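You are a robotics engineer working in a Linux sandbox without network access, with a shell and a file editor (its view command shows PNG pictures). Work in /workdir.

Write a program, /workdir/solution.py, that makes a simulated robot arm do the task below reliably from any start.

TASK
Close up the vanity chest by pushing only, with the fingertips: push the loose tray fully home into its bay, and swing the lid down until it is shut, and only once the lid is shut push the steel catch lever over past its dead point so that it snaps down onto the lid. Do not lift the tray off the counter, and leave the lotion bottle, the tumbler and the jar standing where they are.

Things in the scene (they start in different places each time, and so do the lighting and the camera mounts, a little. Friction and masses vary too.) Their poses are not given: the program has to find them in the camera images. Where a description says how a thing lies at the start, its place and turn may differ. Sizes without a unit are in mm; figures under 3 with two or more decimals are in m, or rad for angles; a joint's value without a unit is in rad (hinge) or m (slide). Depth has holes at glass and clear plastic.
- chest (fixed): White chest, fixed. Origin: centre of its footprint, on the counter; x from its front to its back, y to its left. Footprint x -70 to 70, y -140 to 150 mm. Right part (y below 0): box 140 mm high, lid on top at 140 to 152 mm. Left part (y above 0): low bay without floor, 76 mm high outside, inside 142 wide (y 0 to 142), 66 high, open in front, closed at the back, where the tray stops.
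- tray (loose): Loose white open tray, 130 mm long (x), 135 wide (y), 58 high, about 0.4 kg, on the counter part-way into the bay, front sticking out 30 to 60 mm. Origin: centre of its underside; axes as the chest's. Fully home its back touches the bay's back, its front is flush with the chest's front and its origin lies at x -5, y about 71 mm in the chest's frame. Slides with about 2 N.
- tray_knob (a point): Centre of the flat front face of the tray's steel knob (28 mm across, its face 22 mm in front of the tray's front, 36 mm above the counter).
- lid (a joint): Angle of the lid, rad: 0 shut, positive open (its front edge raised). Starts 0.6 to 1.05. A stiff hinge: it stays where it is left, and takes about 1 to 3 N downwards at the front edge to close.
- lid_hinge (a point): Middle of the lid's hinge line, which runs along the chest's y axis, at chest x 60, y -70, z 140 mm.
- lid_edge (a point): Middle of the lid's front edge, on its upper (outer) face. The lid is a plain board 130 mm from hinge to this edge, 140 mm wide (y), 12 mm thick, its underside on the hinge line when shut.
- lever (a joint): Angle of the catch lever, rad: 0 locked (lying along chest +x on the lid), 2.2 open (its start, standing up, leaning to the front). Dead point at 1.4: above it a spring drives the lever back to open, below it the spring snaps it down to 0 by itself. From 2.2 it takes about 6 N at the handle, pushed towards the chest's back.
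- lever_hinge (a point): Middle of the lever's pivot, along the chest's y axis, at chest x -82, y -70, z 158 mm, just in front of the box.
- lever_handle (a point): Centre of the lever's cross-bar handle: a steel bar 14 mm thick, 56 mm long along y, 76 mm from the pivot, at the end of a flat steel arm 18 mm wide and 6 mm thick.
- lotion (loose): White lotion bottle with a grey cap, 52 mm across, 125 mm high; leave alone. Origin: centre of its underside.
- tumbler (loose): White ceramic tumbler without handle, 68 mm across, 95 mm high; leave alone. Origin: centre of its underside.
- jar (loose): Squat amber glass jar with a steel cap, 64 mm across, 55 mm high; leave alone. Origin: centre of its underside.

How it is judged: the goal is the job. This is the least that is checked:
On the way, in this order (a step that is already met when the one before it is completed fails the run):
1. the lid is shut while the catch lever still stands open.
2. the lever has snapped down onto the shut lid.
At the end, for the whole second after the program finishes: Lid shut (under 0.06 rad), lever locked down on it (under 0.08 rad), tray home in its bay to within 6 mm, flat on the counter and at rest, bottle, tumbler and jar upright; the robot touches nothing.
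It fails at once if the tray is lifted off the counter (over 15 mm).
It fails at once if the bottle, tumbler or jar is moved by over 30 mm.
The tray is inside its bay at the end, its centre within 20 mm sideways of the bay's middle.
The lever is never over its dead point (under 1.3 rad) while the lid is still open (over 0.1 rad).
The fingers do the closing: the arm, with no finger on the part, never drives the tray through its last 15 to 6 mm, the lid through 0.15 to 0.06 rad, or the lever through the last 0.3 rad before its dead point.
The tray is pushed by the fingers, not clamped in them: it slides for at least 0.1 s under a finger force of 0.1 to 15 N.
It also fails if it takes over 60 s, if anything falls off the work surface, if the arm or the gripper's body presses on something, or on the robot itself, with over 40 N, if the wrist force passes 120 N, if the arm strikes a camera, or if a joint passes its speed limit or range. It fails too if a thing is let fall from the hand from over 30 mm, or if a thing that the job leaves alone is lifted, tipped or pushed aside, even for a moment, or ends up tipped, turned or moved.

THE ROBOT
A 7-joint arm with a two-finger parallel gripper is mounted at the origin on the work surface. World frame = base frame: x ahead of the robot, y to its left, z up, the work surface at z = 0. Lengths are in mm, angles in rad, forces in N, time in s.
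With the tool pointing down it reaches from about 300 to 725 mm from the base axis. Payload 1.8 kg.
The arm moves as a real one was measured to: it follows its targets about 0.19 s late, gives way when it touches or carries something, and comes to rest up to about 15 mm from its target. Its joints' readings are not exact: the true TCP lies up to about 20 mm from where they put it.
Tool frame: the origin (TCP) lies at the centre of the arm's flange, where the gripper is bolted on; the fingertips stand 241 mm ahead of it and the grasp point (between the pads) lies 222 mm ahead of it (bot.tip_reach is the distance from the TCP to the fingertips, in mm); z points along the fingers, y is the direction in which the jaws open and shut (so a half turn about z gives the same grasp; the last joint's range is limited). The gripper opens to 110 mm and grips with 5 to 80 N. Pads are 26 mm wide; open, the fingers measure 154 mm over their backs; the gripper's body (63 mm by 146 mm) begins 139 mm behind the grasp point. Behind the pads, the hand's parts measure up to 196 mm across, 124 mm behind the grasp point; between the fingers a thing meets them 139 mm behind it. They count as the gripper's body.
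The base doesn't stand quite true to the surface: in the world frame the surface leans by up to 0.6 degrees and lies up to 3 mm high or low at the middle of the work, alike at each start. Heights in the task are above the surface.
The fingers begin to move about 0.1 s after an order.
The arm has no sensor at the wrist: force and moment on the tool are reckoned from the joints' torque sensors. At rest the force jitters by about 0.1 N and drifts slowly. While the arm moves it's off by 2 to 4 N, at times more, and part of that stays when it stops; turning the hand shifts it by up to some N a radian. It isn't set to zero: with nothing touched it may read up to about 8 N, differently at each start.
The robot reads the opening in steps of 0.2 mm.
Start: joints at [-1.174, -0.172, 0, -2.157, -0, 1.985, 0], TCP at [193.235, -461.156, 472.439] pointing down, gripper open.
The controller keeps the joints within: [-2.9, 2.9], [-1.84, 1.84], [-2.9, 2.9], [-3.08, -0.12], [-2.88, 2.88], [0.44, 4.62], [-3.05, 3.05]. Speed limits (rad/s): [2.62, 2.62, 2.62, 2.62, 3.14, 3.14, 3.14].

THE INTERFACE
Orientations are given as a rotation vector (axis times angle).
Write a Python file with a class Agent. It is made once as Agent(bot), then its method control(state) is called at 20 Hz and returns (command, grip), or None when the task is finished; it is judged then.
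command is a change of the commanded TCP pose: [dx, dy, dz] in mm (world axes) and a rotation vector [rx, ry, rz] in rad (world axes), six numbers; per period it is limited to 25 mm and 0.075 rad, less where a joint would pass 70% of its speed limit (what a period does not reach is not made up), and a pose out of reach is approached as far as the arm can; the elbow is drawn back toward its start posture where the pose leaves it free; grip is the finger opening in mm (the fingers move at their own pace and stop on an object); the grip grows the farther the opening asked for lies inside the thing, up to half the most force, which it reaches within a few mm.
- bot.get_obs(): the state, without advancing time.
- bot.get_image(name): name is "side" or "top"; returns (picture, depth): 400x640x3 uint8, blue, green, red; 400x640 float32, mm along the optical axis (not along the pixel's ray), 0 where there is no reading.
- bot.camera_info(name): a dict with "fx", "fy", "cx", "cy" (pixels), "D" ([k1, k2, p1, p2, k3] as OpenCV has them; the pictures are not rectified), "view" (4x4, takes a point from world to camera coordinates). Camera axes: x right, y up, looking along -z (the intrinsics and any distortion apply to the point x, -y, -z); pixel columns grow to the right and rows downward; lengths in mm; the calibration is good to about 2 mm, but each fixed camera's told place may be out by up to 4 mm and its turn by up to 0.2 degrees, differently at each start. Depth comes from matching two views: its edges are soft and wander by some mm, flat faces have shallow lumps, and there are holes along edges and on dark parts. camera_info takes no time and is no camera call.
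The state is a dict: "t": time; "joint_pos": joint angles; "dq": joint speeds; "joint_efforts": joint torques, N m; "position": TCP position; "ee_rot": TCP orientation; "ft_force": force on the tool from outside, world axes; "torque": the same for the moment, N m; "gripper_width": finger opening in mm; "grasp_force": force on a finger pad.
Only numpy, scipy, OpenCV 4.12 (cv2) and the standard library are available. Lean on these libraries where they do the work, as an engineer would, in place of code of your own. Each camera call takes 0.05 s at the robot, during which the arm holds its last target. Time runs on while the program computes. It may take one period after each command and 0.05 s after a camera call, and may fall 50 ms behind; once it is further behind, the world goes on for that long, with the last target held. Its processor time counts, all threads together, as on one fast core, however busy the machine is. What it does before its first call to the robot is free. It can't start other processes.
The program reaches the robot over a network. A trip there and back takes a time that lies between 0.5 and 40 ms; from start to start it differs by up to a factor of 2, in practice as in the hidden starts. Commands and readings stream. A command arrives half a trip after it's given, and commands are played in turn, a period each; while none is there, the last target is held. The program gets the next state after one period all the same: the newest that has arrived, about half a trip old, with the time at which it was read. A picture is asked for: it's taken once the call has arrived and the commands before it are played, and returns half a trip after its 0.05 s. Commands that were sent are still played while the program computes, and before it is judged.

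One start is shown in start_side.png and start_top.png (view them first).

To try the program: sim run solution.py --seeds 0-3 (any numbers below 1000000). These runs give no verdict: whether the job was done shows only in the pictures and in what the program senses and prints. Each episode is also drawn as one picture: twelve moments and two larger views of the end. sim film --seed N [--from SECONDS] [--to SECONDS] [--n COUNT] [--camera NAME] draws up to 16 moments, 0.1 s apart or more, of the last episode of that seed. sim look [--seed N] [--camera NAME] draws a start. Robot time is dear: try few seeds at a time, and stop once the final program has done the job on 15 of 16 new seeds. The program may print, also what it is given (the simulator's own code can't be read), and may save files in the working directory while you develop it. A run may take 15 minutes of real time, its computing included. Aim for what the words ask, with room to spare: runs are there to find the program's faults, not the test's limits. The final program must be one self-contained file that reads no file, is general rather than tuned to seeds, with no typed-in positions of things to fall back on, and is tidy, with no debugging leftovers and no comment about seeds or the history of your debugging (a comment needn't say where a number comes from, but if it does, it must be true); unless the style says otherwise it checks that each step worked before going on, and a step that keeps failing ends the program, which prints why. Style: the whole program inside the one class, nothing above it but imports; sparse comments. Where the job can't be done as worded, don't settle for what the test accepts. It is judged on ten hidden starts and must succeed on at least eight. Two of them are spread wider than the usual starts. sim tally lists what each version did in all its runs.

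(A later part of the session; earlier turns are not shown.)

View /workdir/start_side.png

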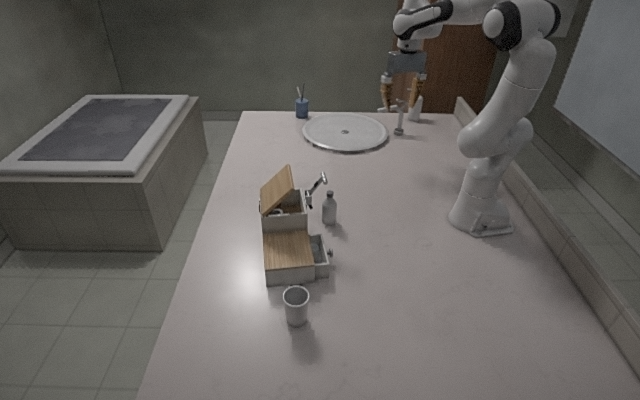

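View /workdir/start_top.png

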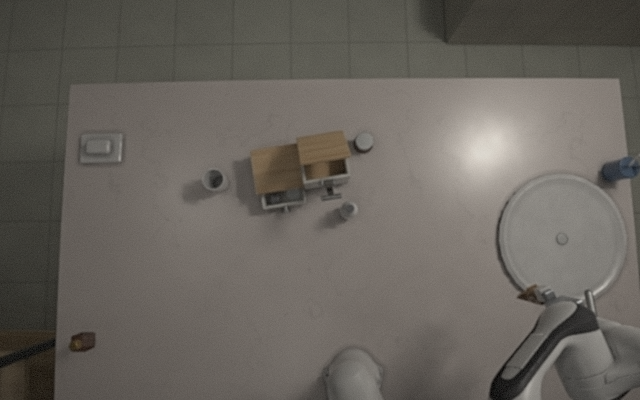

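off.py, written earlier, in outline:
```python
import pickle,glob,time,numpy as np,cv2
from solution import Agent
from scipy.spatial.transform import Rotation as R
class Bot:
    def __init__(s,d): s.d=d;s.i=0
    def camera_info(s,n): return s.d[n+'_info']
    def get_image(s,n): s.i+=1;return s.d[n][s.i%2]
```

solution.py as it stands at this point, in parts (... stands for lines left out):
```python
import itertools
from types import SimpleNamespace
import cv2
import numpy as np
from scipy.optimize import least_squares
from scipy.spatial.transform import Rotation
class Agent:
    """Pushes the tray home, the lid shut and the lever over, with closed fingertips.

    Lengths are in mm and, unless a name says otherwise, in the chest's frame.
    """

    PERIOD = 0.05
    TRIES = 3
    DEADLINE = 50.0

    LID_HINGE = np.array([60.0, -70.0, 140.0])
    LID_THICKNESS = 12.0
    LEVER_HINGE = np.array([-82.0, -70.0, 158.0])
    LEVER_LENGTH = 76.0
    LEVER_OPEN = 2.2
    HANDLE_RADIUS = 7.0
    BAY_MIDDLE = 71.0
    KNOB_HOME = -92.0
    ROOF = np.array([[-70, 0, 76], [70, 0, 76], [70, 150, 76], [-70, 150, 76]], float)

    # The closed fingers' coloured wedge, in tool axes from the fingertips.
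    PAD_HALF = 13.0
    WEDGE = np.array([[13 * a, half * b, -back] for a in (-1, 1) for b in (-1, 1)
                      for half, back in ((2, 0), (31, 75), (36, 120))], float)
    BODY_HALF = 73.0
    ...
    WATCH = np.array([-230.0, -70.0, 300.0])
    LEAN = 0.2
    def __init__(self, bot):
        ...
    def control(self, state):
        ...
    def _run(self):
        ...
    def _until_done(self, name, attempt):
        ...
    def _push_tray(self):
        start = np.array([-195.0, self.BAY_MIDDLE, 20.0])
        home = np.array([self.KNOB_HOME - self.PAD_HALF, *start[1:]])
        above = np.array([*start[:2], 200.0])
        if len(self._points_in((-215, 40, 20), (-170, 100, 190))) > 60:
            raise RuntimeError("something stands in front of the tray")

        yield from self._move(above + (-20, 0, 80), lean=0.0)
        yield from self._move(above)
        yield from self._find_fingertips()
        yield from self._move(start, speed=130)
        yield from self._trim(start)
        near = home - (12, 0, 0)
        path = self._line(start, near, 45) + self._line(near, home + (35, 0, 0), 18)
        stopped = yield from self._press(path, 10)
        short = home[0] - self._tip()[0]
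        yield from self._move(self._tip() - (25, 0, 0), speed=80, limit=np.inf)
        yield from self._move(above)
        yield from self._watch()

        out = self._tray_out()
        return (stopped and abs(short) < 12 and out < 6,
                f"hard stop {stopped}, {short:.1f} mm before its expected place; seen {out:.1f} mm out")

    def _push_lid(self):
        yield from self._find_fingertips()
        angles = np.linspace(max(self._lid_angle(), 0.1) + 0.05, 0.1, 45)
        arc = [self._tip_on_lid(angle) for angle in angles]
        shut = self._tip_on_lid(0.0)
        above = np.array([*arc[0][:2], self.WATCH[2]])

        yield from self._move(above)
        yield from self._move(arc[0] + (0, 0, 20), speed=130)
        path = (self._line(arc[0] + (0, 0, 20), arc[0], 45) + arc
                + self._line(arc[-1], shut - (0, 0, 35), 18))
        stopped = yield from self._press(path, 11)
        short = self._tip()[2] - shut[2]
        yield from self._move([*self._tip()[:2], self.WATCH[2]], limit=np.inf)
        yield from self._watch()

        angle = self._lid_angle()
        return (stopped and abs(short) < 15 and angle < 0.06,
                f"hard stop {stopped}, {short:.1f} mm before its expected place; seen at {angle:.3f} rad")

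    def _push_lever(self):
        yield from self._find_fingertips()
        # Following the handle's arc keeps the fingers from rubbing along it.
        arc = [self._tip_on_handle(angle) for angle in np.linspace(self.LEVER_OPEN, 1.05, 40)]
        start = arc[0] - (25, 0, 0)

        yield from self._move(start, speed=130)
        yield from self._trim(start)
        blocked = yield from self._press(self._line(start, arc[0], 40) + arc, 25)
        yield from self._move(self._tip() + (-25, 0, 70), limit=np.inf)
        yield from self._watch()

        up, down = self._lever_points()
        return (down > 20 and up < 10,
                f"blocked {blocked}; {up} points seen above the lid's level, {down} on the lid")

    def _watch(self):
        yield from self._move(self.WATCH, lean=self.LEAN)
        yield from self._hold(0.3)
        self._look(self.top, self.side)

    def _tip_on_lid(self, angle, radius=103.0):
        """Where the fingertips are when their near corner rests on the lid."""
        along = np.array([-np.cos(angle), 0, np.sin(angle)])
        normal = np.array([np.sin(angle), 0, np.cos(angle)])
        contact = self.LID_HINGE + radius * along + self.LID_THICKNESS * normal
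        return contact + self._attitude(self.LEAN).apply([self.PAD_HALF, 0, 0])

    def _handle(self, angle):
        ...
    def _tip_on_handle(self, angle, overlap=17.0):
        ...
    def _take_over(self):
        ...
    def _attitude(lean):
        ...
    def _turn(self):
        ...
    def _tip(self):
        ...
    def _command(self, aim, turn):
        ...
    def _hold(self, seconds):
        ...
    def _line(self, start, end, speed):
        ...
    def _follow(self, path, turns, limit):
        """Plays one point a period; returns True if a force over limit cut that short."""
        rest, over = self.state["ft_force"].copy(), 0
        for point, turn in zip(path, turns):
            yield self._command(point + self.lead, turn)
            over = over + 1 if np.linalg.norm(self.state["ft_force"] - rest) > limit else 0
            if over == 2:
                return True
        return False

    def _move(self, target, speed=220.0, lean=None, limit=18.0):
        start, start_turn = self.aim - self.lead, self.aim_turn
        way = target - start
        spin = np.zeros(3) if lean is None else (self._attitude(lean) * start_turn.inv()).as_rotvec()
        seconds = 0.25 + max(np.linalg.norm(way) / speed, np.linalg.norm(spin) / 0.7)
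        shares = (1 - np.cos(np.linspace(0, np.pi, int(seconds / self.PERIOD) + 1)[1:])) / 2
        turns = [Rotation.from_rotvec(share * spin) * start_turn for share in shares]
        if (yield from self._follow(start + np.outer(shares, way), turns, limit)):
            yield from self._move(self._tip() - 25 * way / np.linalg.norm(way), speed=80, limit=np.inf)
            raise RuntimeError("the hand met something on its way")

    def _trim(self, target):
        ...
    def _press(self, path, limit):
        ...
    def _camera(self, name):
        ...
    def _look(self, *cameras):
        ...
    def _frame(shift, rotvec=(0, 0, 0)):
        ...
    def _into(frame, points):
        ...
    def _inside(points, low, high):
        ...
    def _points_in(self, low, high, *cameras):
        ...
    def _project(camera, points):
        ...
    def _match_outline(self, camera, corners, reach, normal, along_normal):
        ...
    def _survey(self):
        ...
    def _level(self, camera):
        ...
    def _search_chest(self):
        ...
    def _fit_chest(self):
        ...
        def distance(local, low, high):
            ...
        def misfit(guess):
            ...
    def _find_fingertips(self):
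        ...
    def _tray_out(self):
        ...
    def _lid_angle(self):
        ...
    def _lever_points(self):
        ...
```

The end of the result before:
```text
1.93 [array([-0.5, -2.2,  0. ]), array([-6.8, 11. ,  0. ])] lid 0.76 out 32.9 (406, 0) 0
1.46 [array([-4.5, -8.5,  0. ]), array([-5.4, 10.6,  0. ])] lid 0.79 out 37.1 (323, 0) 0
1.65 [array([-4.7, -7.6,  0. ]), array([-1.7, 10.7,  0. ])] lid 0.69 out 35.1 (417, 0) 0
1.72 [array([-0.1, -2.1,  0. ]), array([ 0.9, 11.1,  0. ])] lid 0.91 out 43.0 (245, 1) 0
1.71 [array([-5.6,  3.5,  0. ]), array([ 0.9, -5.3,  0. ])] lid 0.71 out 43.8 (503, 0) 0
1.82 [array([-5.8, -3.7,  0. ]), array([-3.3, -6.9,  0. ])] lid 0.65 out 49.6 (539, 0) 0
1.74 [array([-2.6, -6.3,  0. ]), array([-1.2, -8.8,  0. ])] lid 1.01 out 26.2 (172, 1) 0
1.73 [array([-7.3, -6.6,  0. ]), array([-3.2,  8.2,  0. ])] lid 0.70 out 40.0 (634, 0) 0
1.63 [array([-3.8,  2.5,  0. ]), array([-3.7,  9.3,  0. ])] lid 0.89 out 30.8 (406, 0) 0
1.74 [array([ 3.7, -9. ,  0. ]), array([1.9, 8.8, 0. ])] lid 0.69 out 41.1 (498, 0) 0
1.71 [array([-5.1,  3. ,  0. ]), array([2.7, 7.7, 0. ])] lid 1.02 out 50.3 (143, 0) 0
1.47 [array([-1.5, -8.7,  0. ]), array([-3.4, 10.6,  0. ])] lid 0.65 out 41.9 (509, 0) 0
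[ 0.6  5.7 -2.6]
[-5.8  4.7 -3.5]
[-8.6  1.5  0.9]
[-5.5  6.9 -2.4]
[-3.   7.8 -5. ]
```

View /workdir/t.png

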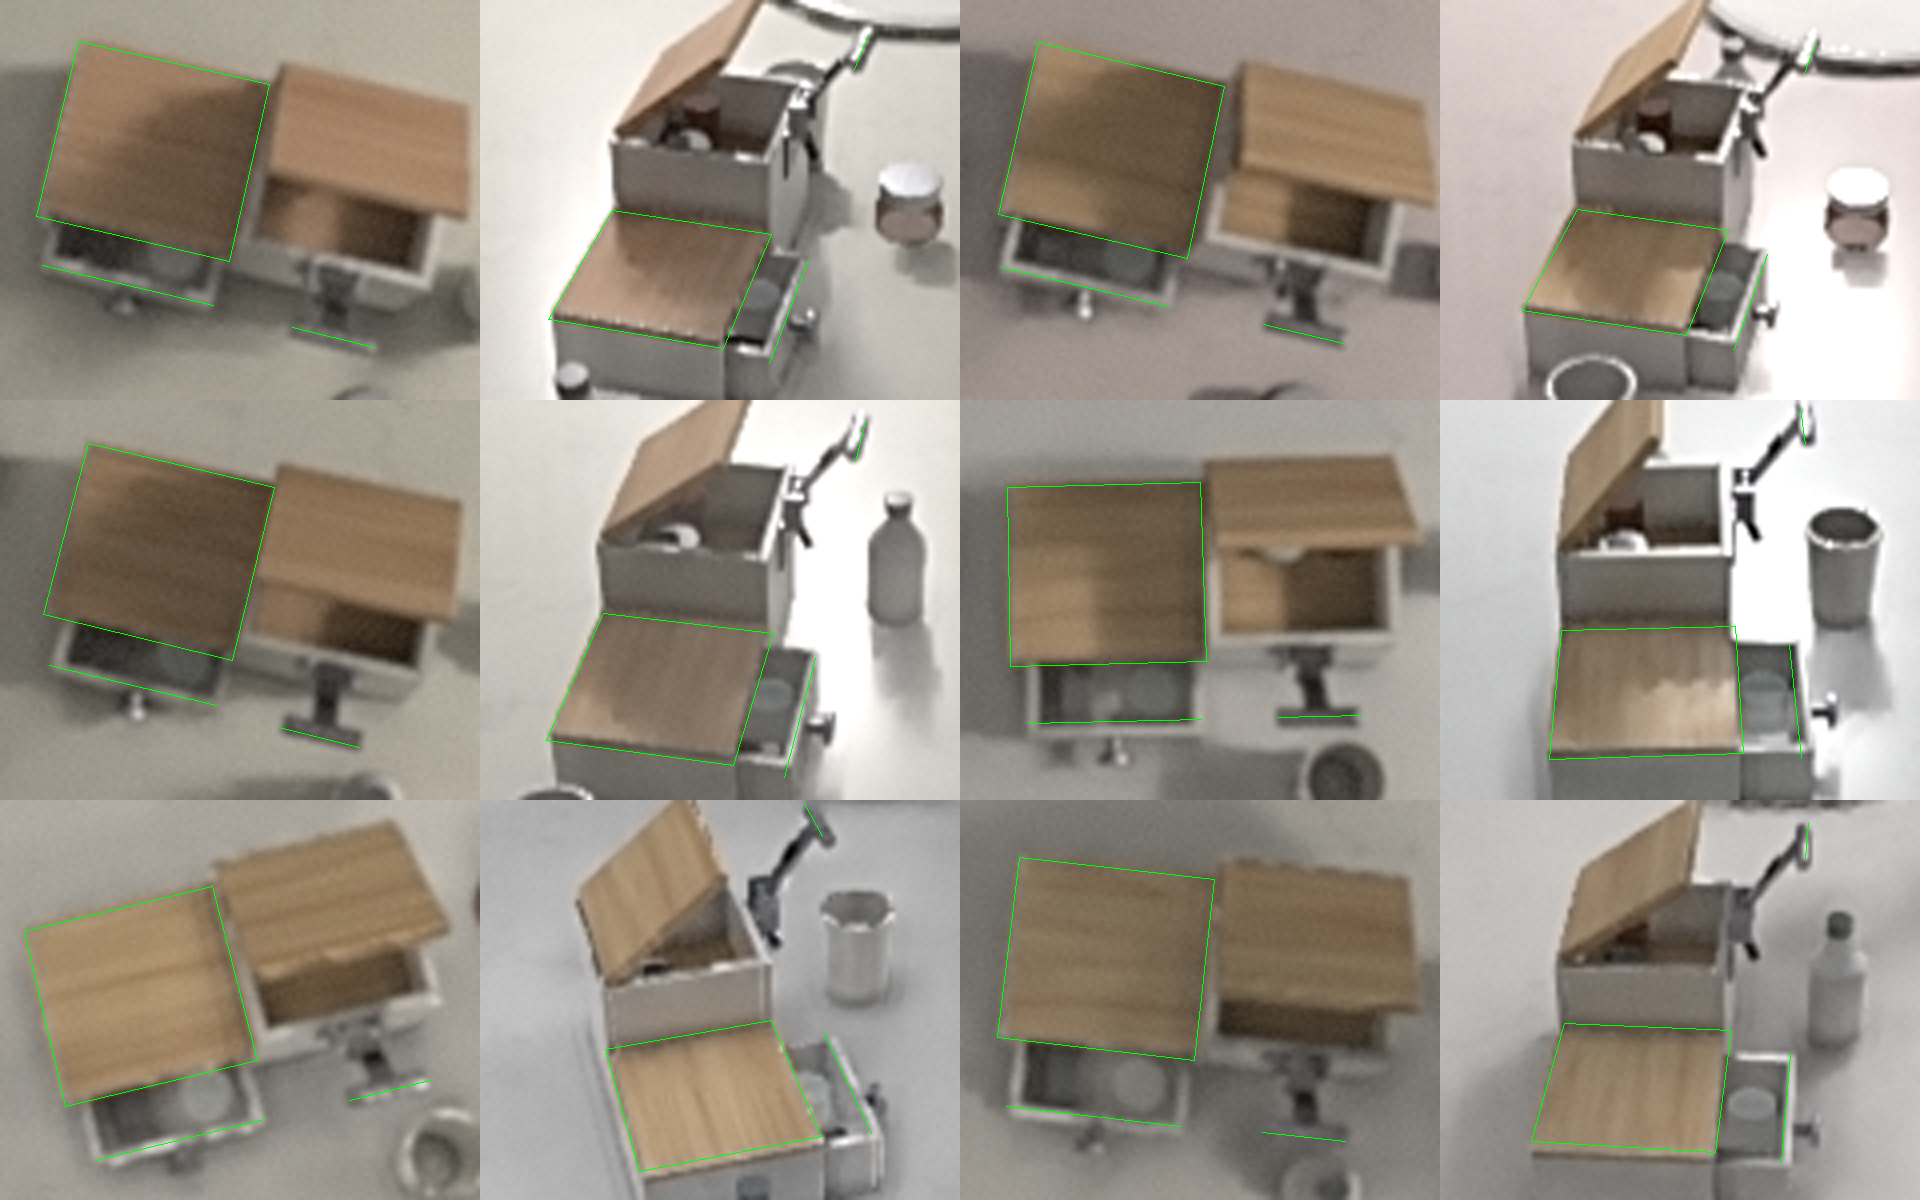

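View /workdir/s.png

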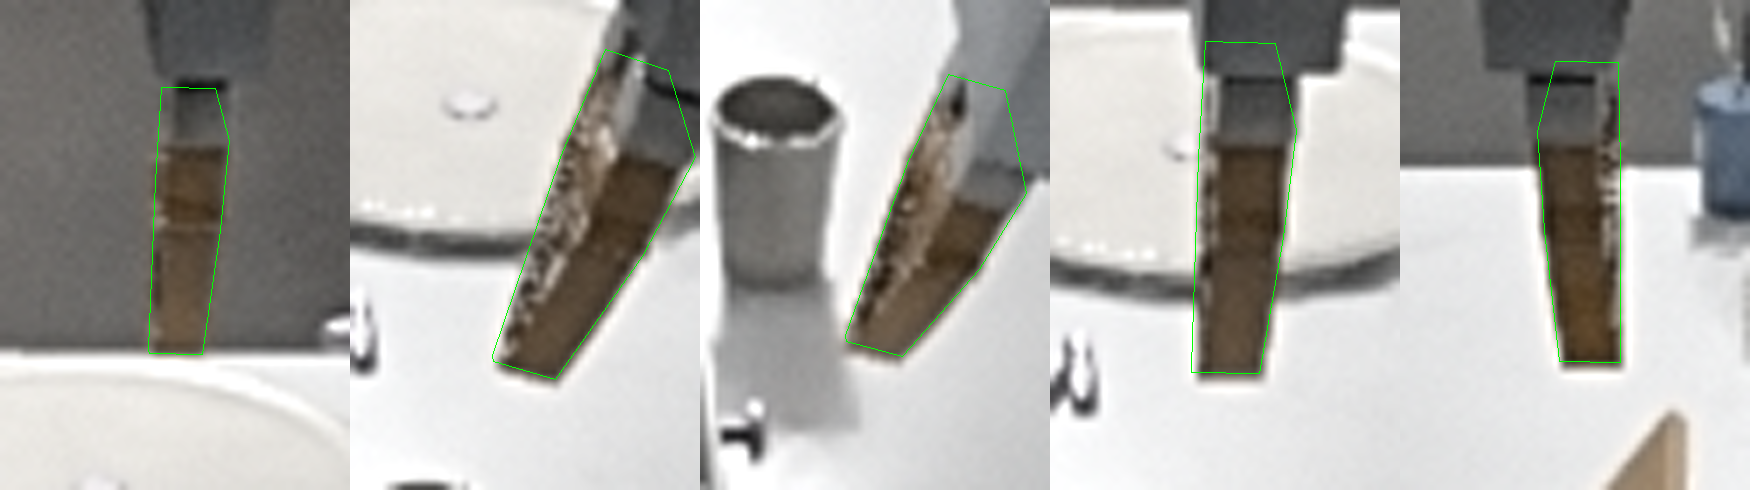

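```bash
cd /workdir; python3 - <<'E'
s=open('solution.py').read()
s=s.replace("np.array([[-70, 0, 76], [70, 0, 76], [70, 150, 76], [-70, 150, 76]], float)","np.array([[x, y, z] for x in (-70, 70) for y in (0, 150) for z in (70, 76)], float)")
open('solution.py','w').write(s)
E
python3 off.py | head -12; cat solution.py hook.py > dev.py; sim run dev.py --seeds 3
```

```text
1.66 [array([-0.5, -2.2,  0. ]), array([-6.8,  3.7,  0. ])] lid 0.76 out 32.9 (405, 0) 0
1.17 [array([-4.5, -8.5,  0. ]), array([-4.4,  2.9,  0. ])] lid 0.79 out 37.1 (320, 0) 0
1.3 [array([-4.7, -7.6,  0. ]), array([-1.1,  4.5,  0. ])] lid 0.69 out 35.1 (416, 0) 0
1.47 [array([-0.1, -2.1,  0. ]), array([1. , 3.1, 0. ])] lid 0.92 out 43.0 (240, 1) 0
1.74 [array([-5.6,  3.5,  0. ]), array([-0.,  0.,  0.])] lid 0.71 out 43.8 (502, 0) 0
1.59 [array([-5.8, -3.7,  0. ]), array([-3.2, -0.3,  0. ])] lid 0.64 out 49.6 (545, 0) 0
1.48 [array([-2.6, -6.3,  0. ]), array([-1.3,  1.7,  0. ])] lid 1.00 out 26.2 (174, 1) 0
1.73 [array([-6.3, -6.5,  0. ]), array([-3.3,  3.4,  0. ])] lid 0.69 out 41.1 (641, 0) 0
1.39 [array([-3.9,  2.5,  0. ]), array([-3.5,  3.5,  0. ])] lid 0.89 out 30.8 (401, 0) 0
1.49 [array([ 3.7, -9. ,  0. ]), array([1.3, 2.8, 0. ])] lid 0.69 out 41.1 (492, 0) 0
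1.56 [array([-5.1,  3. ,  0. ]), array([3.5, 2.1, 0. ])] lid 1.02 out 50.3 (141, 0) 0
1.11 [array([-1.5, -8.7,  0. ]), array([-3.4,  5. ,  0. ])] lid 0.65 out 41.9 (504, 0) 0
seed 3: ran (34.39 s, 0.07 s of it while the program computed)
  peaks (forces smoothed over 0.04 s; joint_speed as a share of its limit): {'wrist_N': 13.19, 'joint_speed': 0.35}
  printed:
      t 4.5 err [-5.   5.5 -1.1] lead [ 7.3 -7.1  2.8]
      press peak 11.6 tip [-99.8  70.2  22.6] aim [-73.6  71.   20. ]
    tray done: hard stop True, -5.2 mm before its expected place; seen -3.4 mm out
      t 15.1 err [-4.   5.1 -0.2] lead [-3.3 -6.4 -2.3]
      press peak 12.8 tip [-30.6 -73.9 157.5] aim [-29.5 -70.  138.6]
    lid done: hard stop True, 3.0 mm before its expected place; seen at 0.006 rad
      t 24.7 err [-4.   5.1 -0.2] lead [-3.2 -6.4 -2.2]
      press peak 12.4 tip [-62.1 -72.1 202.6] aim [-60.4 -70.  203.3]
    lever done: blocked False; 0 points seen above the lid's level, 171 on the lid
    The chest is closed up.
      rec 0 chest [626.  69.   0.] [ 0.006 -0.006  0.041]
seed 3 drawn, picture: /workdir/pics/film_14_3.png
1 run
```

View /workdir/pics/film_14_3.png

```bash
cd /workdir; cat > lg.py <<'E'
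import pickle,sys,numpy as np
np.set_printoptions(suppress=True,precision=1)
d=pickle.load(open('d3/r%02d.pkl'%int(sys.argv[1]),'rb'))
for a,b in d['presses']:
    f0=d['log'][a][3];print()
    for s,tip,aim,f in d['log'][a:b+14:3]: print(round(s['t'],2),tip,aim,f-f0,round(s['grasp_force'],1),round(s['gripper_width'],1))
q=np.array([l[0]['joint_pos'] for l in d['log']]);print(q.min(0).round(2).tolist(),q.max(0).round(2).tolist())
E
python3 lg.py 0
```

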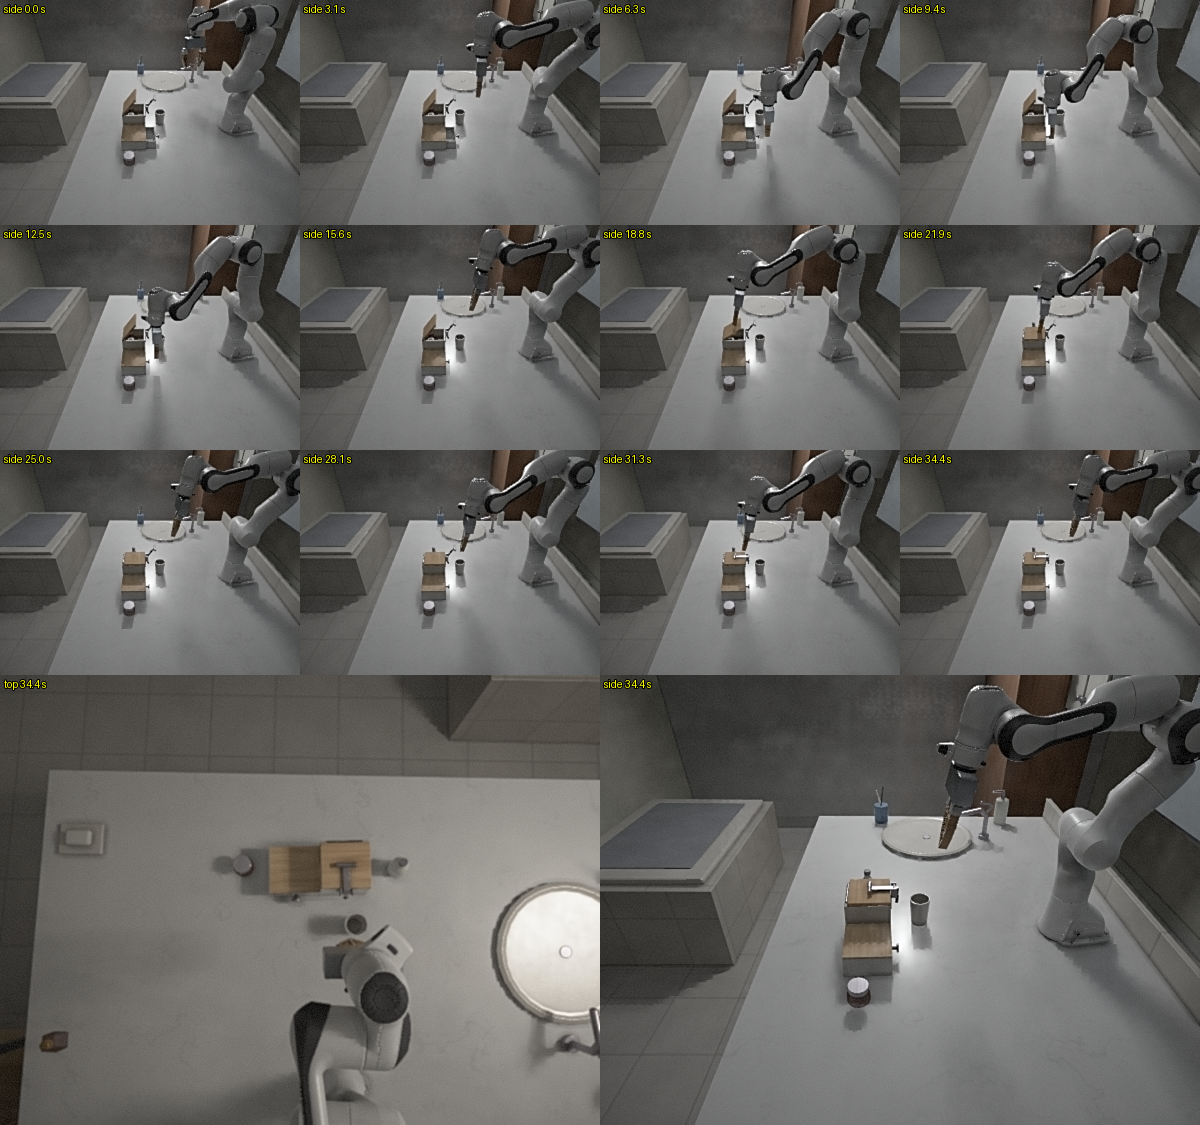

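```text

6.7 [-194.6   70.5   22.7] [-192.8   71.    20. ] [0. 0. 0.] 0.0 0.5
6.85 [-194.6   70.7   22.7] [-186.1   71.    20. ] [-0.5 -0.1 -0.4] 0.0 0.5
7.0 [-193.2   70.1   23.2] [-179.4   71.    20. ] [-1.5 -1.  -0.3] 0.0 0.5
7.15 [-187.8   69.6   24.9] [-172.7   71.    20. ] [-0.3 -1.6 -3.8] 0.0 0.5
7.3 [-180.3   69.7   25.7] [-166.   71.   20.] [-2.  -1.5 -4. ] 0.0 0.5
7.45 [-172.7   70.    25.6] [-159.3   71.    20. ] [-2.9 -1.3 -3.7] 0.0 0.5
7.6 [-165.1   70.4   25.1] [-152.7   71.    20. ] [ 0.1 -2.4 -2.4] 0.0 0.5
7.75 [-157.5   70.8   24.7] [-146.   71.   20.] [-0.9 -0.8 -3.7] 0.0 0.5
7.9 [-150.7   71.3   24.1] [-139.3   71.    20. ] [-1.  -2.3 -3.1] 0.2 0.5
8.05 [-143.4   71.8   23.8] [-132.6   71.    20. ] [-1.  -1.7 -2. ] 0.3 0.5
8.2 [-136.6   71.9   23.8] [-125.9   71.    20. ] [-1.6 -2.8 -4.1] 0.3 0.5
8.35 [-130.    72.    23.9] [-119.2   71.    20. ] [-1.1 -2.  -2.5] 0.3 0.5
8.5 [-123.3   72.1   24. ] [-115.2   71.    20. ] [-2.4 -1.  -4.2] 0.3 0.5
8.65 [-116.9   72.2   24. ] [-112.5   71.    20. ] [ 0.1 -0.6 -3.4] 0.3 0.5
8.8 [-112.4   72.3   23.6] [-109.8   71.    20. ] [-1.7 -0.2 -2.7] 0.3 0.5
8.95 [-109.6   72.4   23.1] [-107.1   71.    20. ] [-0.8 -0.  -3. ] 0.3 0.5
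9.1 [-107.1   72.5   23.1] [-104.3   71.    20. ] [-1.2 -0.4 -3.1] 0.3 0.5
9.25 [-104.5   72.5   23.1] [-101.6   71.    20. ] [-2.3 -1.4 -2.1] 0.3 0.5
9.4 [-101.8   72.5   23.1] [-98.9  71.   20. ] [-2.3 -1.4 -3.8] 0.3 0.5
9.55 [-101.    71.9   22.8] [-96.2  71.   20. ] [-2.6 -1.5 -1.8] 0.9 0.5
9.7 [-100.4   71.3   22.6] [-93.5  71.   20. ] [-3.3 -1.5 -1.5] 1.1 0.5
9.85 [-99.6  70.8  22.3] [-90.8  71.   20. ] [-3.9 -1.2 -1.9] 1.6 0.5
10.0 [-99.6  70.8  22.2] [-88.1  71.   20. ] [-4.7 -1.2 -0.1] 2.1 0.5
10.15 [-99.6  70.7  22.3] [-85.4  71.   20. ] [-5.8 -1.2  0.1] 2.6 0.5
10.3 [-99.6  70.6  22.4] [-82.7  71.   20. ] [-6.9 -1.9  0. ] 3.1 0.5
10.45 [-99.6  70.5  22.4] [-79.9  71.   20. ] [-9.  -1.2 -0. ] 3.6 0.5
10.6 [-99.7  70.5  22.5] [-77.2  71.   20. ] [-9.8 -0.7  0.4] 4.1 0.5
10.75 [-99.7  70.4  22.5] [-74.5  71.   20. ] [-9.8 -1.6  0.4] 4.6 0.5
10.9 [-99.8  70.3  22.6] [-73.6  71.   20. ] [-11.1  -1.2   1.7] 5.0 0.5
11.05 [-99.8  70.2  22.6] [-74.1  71.   20. ] [-11.6  -1.3   2.2] 5.4 0.5
11.2 [-99.9  70.2  22.6] [-80.3  70.9  20.3] [-11.2  -1.1   2.1] 5.4 0.5
11.35 [-99.9  70.2  22.6] [-92.2  70.7  20.9] [-11.   -1.4   1.3] 5.2 0.5
11.5 [-100.3   70.2   22.3] [-106.2   70.5   21.7] [-6.3 -0.8 -1.5] 2.7 0.5
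11.65 [-100.7   70.5   21.2] [-118.1   70.3   22.3] [-1.9 -0.4 -2.1] 0.9 0.5

17.2 [ 17.9 -74.7 273.8] [ 25.3 -70.  252.6] [0. 0. 0.] 0.0 0.5
17.35 [ 17.6 -74.7 258.4] [ 25.3 -70.  245.9] [-1.8 -0.  -0.3] 0.0 0.5
17.5 [ 17.4 -74.6 249.4] [ 25.3 -70.  239.2] [-0.4 -1.9 -2.1] 0.0 0.5
17.65 [ 17.4 -74.6 244.3] [ 25.3 -70.  234.8] [-0.3 -2.  -0.9] 0.0 0.5
17.8 [ 18.5 -74.6 240. ] [ 19.8 -70.  231.8] [ 0.1 -1.2  0.8] 0.7 0.5
17.95 [ 19.7 -74.6 237.9] [ 14.6 -70.  228.4] [ 0.4 -0.7  1.4] 0.9 0.5
18.1 [ 19.2 -74.8 234.3] [  9.6 -70.  224.8] [-0.2 -1.4  2. ] 0.9 0.5
18.25 [ 16.4 -74.9 229.3] [  4.7 -70.  220.9] [ 0.9 -3.1  1.9] 0.9 0.5
18.4 [ 11.7 -74.8 224.9] [  0.2 -70.  216.7] [ 1.4 -3.2  0.1] 0.9 0.5
18.55 [  6.8 -74.7 220.9] [ -4.1 -70.  212.2] [ 1.6 -1.7 -0. ] 0.8 0.5
18.7 [  2.1 -74.6 216.2] [ -8.2 -70.  207.4] [-0.5  0.2  0.2] 0.8 0.5
18.85 [ -2.4 -74.4 211.2] [-11.9 -70.  202.5] [ 1.1 -0.1  0. ] 0.7 0.5
19.0 [ -6.5 -74.3 206.1] [-15.3 -70.  197.3] [-0.4 -2.2 -1. ] 0.7 0.5
19.15 [-10.2 -74.2 200.8] [-18.5 -70.  191.9] [-0.4 -1.8  0.3] 0.6 0.5
19.3 [-13.6 -74.1 195.4] [-21.3 -70.  186.4] [ 0.8 -1.3  1.2] 0.6 0.5
19.45 [-16.8 -74.1 189.9] [-23.7 -70.  180.6] [ 0.5 -1.1  0.3] 0.6 0.5
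19.6 [-19.8 -74.1 184.2] [-25.8 -70.  174.8] [-0.5 -2.7 -0.9] 0.6 0.5
19.75 [-22.5 -74.1 178.4] [-27.6 -70.  168.8] [ 0.6 -1.4  0.9] 0.5 0.5
19.9 [-25.  -74.1 172.5] [-28.6 -70.  163.9] [ 2.3 -0.6  1.6] 0.5 0.5
20.05 [-27.5 -74.1 166.9] [-28.7 -70.  161.2] [-0.9 -1.   0.5] 0.5 0.5
20.2 [-29.6 -74.1 162.7] [-28.8 -70.  158.5] [-1.1 -2.9  0.8] 0.5 0.5
20.35 [-30.6 -74.1 160.4] [-28.9 -70.  155.8] [-2.8 -1.2 -0.1] 0.5 0.5
20.5 [-30.9 -74.  158.9] [-29. -70. 153.] [-0.9 -0.9 -0.3] 1.2 0.5
20.65 [-30.7 -74.  158.6] [-29.1 -70.  150.3] [-1.7 -1.2  1.9] 1.9 0.5
20.8 [-30.7 -74.  158.3] [-29.2 -70.  147.6] [-3.  -1.4  4. ] 3.0 0.5
20.95 [-30.6 -74.  158. ] [-29.3 -70.  144.9] [-3.2 -1.2  6. ] 3.9 0.5
21.1 [-30.6 -74.  157.9] [-29.4 -70.  142.2] [-4.  -1.3  7.4] 4.6 0.5
21.25 [-30.6 -74.  157.7] [-29.5 -70.  139.5] [-4.7 -1.6  9.4] 5.3 0.5
21.4 [-30.6 -73.9 157.6] [-29.5 -70.  138.6] [-4.5 -2.1 11.1] 6.0 0.5
21.55 [-30.6 -73.9 157.5] [-29.5 -70.  139.7] [-4.6 -2.  11.6] 6.2 0.5
21.7 [-30.6 -73.9 157.6] [-29.7 -70.4 155.6] [-4.5 -2.1 11.5] 6.1 0.5
21.85 [-30.4 -73.9 158.3] [-29.9 -71.2 186.9] [-2.7 -1.   6.3] 3.2 0.5
22.0 [-29.8 -74.2 161.6] [-30.1 -72.1 226. ] [-0.4 -1.2 -4.1] 0.0 0.5
22.15 [-30.8 -75.1 180. ] [-30.4 -73.  263.4] [ 0.3 -2.1 -4.3] 0.0 0.5

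27.86 [-169.7  -71.4  198.6] [-165.9  -70.   198.8] [0. 0. 0.] 0.0 0.5
28.01 [-169.6  -71.4  198.6] [-159.6  -70.   198.8] [-0.2 -0.   0.1] 0.0 0.5
28.16 [-167.2  -71.6  199.2] [-153.4  -70.   198.8] [-0.2  2.7  0.4] 0.0 0.5
28.31 [-162.   -71.8  199.9] [-147.1  -70.   198.8] [0.6 2.1 0.2] 0.0 0.5
28.46 [-155.8  -72.   200. ] [-143.   -70.   198.8] [0.8 4.2 0.1] 0.0 0.5
28.61 [-149.5  -72.1  199.7] [-137.3  -70.   202.5] [1.8 2.9 0.3] 0.0 0.5
28.76 [-144.2  -72.2  200. ] [-131.4  -70.   205.7] [0.6 4.3 0. ] 0.0 0.5
28.91 [-142.4  -72.2  199.7] [-125.3  -70.   208.4] [-5.8  3.   2. ] 3.4 0.5
29.06 [-142.4  -72.2  199.9] [-118.9  -70.   210.5] [-7.1  2.   1.8] 4.2 0.5
29.21 [-141.3  -72.3  201. ] [-112.3  -70.   212. ] [-10.    1.8   1.9] 4.8 0.5
29.36 [-136.4  -72.6  204.9] [-105.7  -70.   213. ] [-8.3  3.4  3.1] 4.5 0.5
29.51 [-127.6  -72.6  209.6] [-99.  -70.  213.4] [-6.4  2.5  2.9] 3.5 0.5
29.66 [-118.2  -72.7  212.3] [-92.3 -70.  213.1] [-4.7  3.2  3. ] 2.5 0.5
29.81 [-109.2  -72.6  212.8] [-85.6 -70.  212.3] [-4.1  3.2  2.5] 1.8 0.5
29.96 [-100.7  -72.4  212.5] [-79.  -70.  210.9] [-2.1  2.8  2.2] 1.2 0.5
30.11 [-92.5 -72.3 211.9] [-72.6 -70.  208.9] [-1.4  1.5  2.9] 0.6 0.5
30.26 [-84.4 -72.3 211.1] [-66.4 -70.  206.4] [0.2 2.2 0.9] 0.4 0.5
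30.41 [-76.  -72.2 209.6] [-60.4 -70.  203.3] [0.3 2.4 1.3] 0.0 0.5
30.56 [-69.1 -72.1 206.9] [-60.4 -70.  203.3] [-0.4  2.6  0.9] 0.0 0.5
30.71 [-64.2 -72.  203.9] [-60.4 -70.  203.3] [0.7 3.3 2.6] 0.0 0.5
30.86 [-62.5 -72.1 202.5] [-60.4 -70.  203.3] [-0.   3.4  2.7] 0.0 0.5
31.01 [-62.  -72.1 202.7] [-62.5 -70.2 208.8] [-0.2  3.8  3. ] 0.0 0.5
31.16 [-61.5 -72.1 203.2] [-71.9 -70.9 233. ] [0.7 2.9 2. ] 0.0 0.5
31.31 [-58.3 -72.3 208.4] [-82.5 -71.7 260.6] [ 1.1  3.  -0.5] 0.0 0.5
31.46 [-60.9 -71.9 227.1] [-87.1 -72.1 272.6] [ 1.8  2.9 -1.1] 0.0 0.5
31.61 [-68.4 -71.1 255.8] [-96.7 -72.  274.4] [0.5 2.1 1.1] 0.0 0.5
[-1.17, -0.73, -0.13, -2.59, -0.06, 1.83, -0.09] [0.23, 0.25, 0.41, -1.81, 0.22, 2.56, 0.21]
```

```bash
cd /workdir; python3 - <<'E'
s=open('solution.py').read()
def rep(a,b):
    global s
    assert s.count(a)==1,a
    s=s.replace(a,b)
rep("    DEADLINE = 50.0\n","    DEADLINE = 47.0\n    WRIST_NOISE = 4.0\n")
rep("self.BAY_MIDDLE, 20.0]","self.BAY_MIDDLE, 22.0]")
rep("""        near = home - (12, 0, 0)
        path = self._line(start, near, 45) + self._line(near, home + (35, 0, 0), 18)
        stopped = yield from self._press(path, 10)
""","""        # The arm gives way, so the path runs on well past the stop.
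        path = self._line(start, home, 45) + self._line(home, home + (55, 0, 0), 25)
        stopped = yield from self._press(path, 9)
""")
rep("""        above = np.array([*arc[0][:2], self.WATCH[2]])

        yield from self._move(above)
        yield from self._move(arc[0] + (0, 0, 20), speed=130)
        path = (self._line(arc[0] + (0, 0, 20), arc[0], 45) + arc
                + self._line(arc[-1], shut - (0, 0, 35), 18))
        stopped = yield from self._press(path, 11)
""","""        start = arc[0] + (0, 0, 30)

        yield from self._move([*start[:2], self.WATCH[2]])
        yield from self._move(start, speed=130)
        yield from self._trim(start)
        path = self._line(start, arc[0], 45) + arc + self._line(arc[-1], shut - (0, 0, 45), 22)
        stopped = yield from self._press(path, 9)
""")
rep("radius=103.0","radius=100.0")
rep("arc[0], 40) + arc, 25)","arc[0], 40) + arc, 22)")
rep("limit=18.0","limit=14.0")
rep("""            over = over + 1 if np.linalg.norm(self.state["ft_force"] - rest) > limit else 0
""","""            wrist = np.linalg.norm(self.state["ft_force"] - rest) - self.WRIST_NOISE
            over = over + 1 if max(wrist, 2 * self.state["grasp_force"]) > limit else 0
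""")
open('solution.py','w').write(s)
E
cat solution.py hook.py > dev.py; for s in 7 10 5 1; do sim run dev.py --seeds $s; done
cat > ends.py <<'E'
import sys
from off import *
ims=[]
for k in sys.argv[1:]:
    r=pickle.load(open('d3/r%02d.pkl'%int(k),'rb'))
    def mk(rec):
        d={n+'_info':r['info'][n] for n in r['info']}
        for n in r['info']: d[n]=[x[2] for x in rec if x[0]==n]
        return d
    d0,d1=mk(r['rec'][:4]),mk(r['rec'][-4:]);a=Agent(Bot(d0));a._survey()
    row=[]
    for cam in(a.top,a.side):
        row.append(tile(a,cam,d1,[[[-92,57,36],[-92,85,36]]],[-50,0,80],3,160,130))
    dd={n:[(np.uint8(np.clip(3*abs(np.mean([x[0] for x in d1[n]],0)-np.mean([x[0] for x in d0[n]],0)),0,255)),0)] for n in('top','side')}
    row.append(tile(a,a.side,dd,[],[-50,0,80],2,200,195))
    sg=[]
    for i,uv in r['sights'][:2]:
        x0,y0=(uv.mean(0)-[25,30]).astype(int);im=cv2.resize(r['rec'][i][2][0][y0:y0+78,x0:x0+50],None,fx=5,fy=5,interpolation=cv2.INTER_CUBIC)
        cv2.polylines(im,[cv2.convexHull(((uv-[x0,y0]+.5)*5).astype(np.int32))],True,(0,255,0),1);row.append(im)
    ims.append(np.hstack(row))
cv2.imwrite('t.png',np.vstack(ims))
E
python3 ends.py 1 2 3 4
```

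View /workdir/t.png

```text
seed 7: ran (8.04 s, 0.08 s of it while the program computed)
  peaks (forces smoothed over 0.04 s; joint_speed as a share of its limit): {'wrist_N': 1.68, 'joint_speed': 0.24}
  printed:
    Stopped: the fingertips were not found in the side picture.
      rec 1 chest [601. 235.   2.] [ 0.012 -0.002 -0.148]
seed 7 drawn, picture: /workdir/pics/film_15_7.png
1 run
seed 10: ran (35.16 s, 0.07 s of it while the program computed)
  peaks (forces smoothed over 0.04 s; joint_speed as a share of its limit): {'wrist_N': 12.95, 'joint_speed': 0.34}
  printed:
      t 4.2 err [-6.4 10.1 -6.1] lead [  8.6 -12.    8. ]
      press peak 12.8 tip [-97.4  70.4  25. ] aim [-70.  71.  22.]
    tray done: hard stop True, -7.6 mm before its expected place; seen 1.7 mm out
      t 14.0 err [-5.2  8.3 -5.9] lead [ -2.1 -10.1   3.4]
      press peak 15.0 tip [-19.7 -69.7 153.6] aim [-26.5 -70.  132.7]
    lid done: hard stop True, -0.9 mm before its expected place; seen at -0.010 rad
      t 25.6 err [-4.3 10.6 -6.1] lead [ -3.  -11.9   3.8]
      press peak 11.8 tip [-62.  -74.9 202.6] aim [-60.4 -70.  203.3]
    lever done: blocked False; 0 points seen above the lid's level, 145 on the lid
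    The chest is closed up.
      rec 2 chest [630. -46.  -2.] [ 0.013 -0.001 -0.165]
seed 10 drawn, picture: /workdir/pics/film_16_10.png
1 run
seed 5: ran (35.27 s, 0.15 s of it while the program computed)
  peaks (forces smoothed over 0.04 s; joint_speed as a share of its limit): {'wrist_N': 13.43, 'joint_speed': 0.37}
  printed:
      t 4.5 err [-6.6  6.4 -2.4] lead [ 9.1 -7.3  3.7]
      press peak 12.2 tip [-100.6   70.8   23.6] aim [-75.  71.  22.]
    tray done: hard stop True, -4.4 mm before its expected place; seen -1.7 mm out
      t 14.1 err [-1.9  4.3 -3.5] lead [-3.9 -6.1  0.6]
      press peak 15.8 tip [-19.5 -69.2 154.9] aim [-26.5 -70.  133.7]
    lid done: hard stop True, 0.3 mm before its expected place; seen at -0.001 rad
      t 25.7 err [-1.9  4.4 -4.5] lead [-4.6 -0.5  1.7]
      press peak 9.9 tip [-61.3 -67.5 202.6] aim [-60.4 -70.  203.3]
    lever done: blocked False; 0 points seen above the lid's level, 203 on the lid
    The chest is closed up.
      rec 3 chest [574.  30.  -1.] [ 0.014 -0.005 -0.113]
seed 5 drawn, picture: /workdir/pics/film_17_5.png
1 run
seed 1: ran (35.09 s, 0.07 s of it while the program computed)
  peaks (forces smoothed over 0.04 s; joint_speed as a share of its limit): {'wrist_N': 12.98, 'joint_speed': 0.32}
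  printed:
      t 4.2 err [-2.9  9.2 -2.1] lead [  4.5 -11.5   3.5]
      press peak 11.7 tip [-100.6   69.8   24.4] aim [-73.8  71.   22. ]
    tray done: hard stop True, -4.4 mm before its expected place; seen -2.3 mm out
      t 13.9 err [-1.   8.4 -2.2] lead [-5.6 -5.1  1.5]
      press peak 14.5 tip [-18.5 -70.9 156.2] aim [-26.5 -70.  134.8]
    lid done: hard stop True, 1.6 mm before its expected place; seen at -0.013 rad
      t 25.4 err [-0.2  7.9 -4.4] lead [-9.  -8.9  2. ]
      press peak 11.2 tip [-61.  -69.6 202.6] aim [-60.4 -70.  203.3]
    lever done: blocked False; 0 points seen above the lid's level, 180 on the lid
    The chest is closed up.
      rec 4 chest [609.  50.  -1.] [ 0.009 -0.002  0.23 ]
seed 1 drawn, picture: /workdir/pics/film_18_1.png
1 run
numpy/_core/fromnumeric.py:3860: RuntimeWarning: Mean of empty slice.
  return _methods._mean(a, axis=axis, dtype=dtype,
numpy/_core/_methods.py:144: RuntimeWarning: invalid value encountered in scalar divide
  ret = ret.dtype.type(ret / rcount)
Traceback (most recent call last):
  File "/workdir/ends.py", line 13, in <module>
    row.append(tile(a,cam,d1,[[[-92,57,36],[-92,85,36]]],[-50,0,80],3,160,130))
               ~~~~^^^^^^^^^^^^^^^^^^^^^^^^^^^^^^^^^^^^^^^^^^^^^^^^^^^^^^^^^^^
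  File "/workdir/off.py", line 11, in tile
    im=np.mean([x[0] for x in d[cam.name]],0)[y0:y0+h,x0:x0+w];im=cv2.resize(np.clip(im*1.3,0,255).astype(np.uint8),None,fx=z,fy=z,interpolation=cv2.INTER_CUBIC)
       ~~~~~~~~~~~~~~~~~~~~~~~~~~~~~~~~~~~~~~^^^^^^^^^^^^^^^^^
IndexError: invalid index to scalar variable.
```

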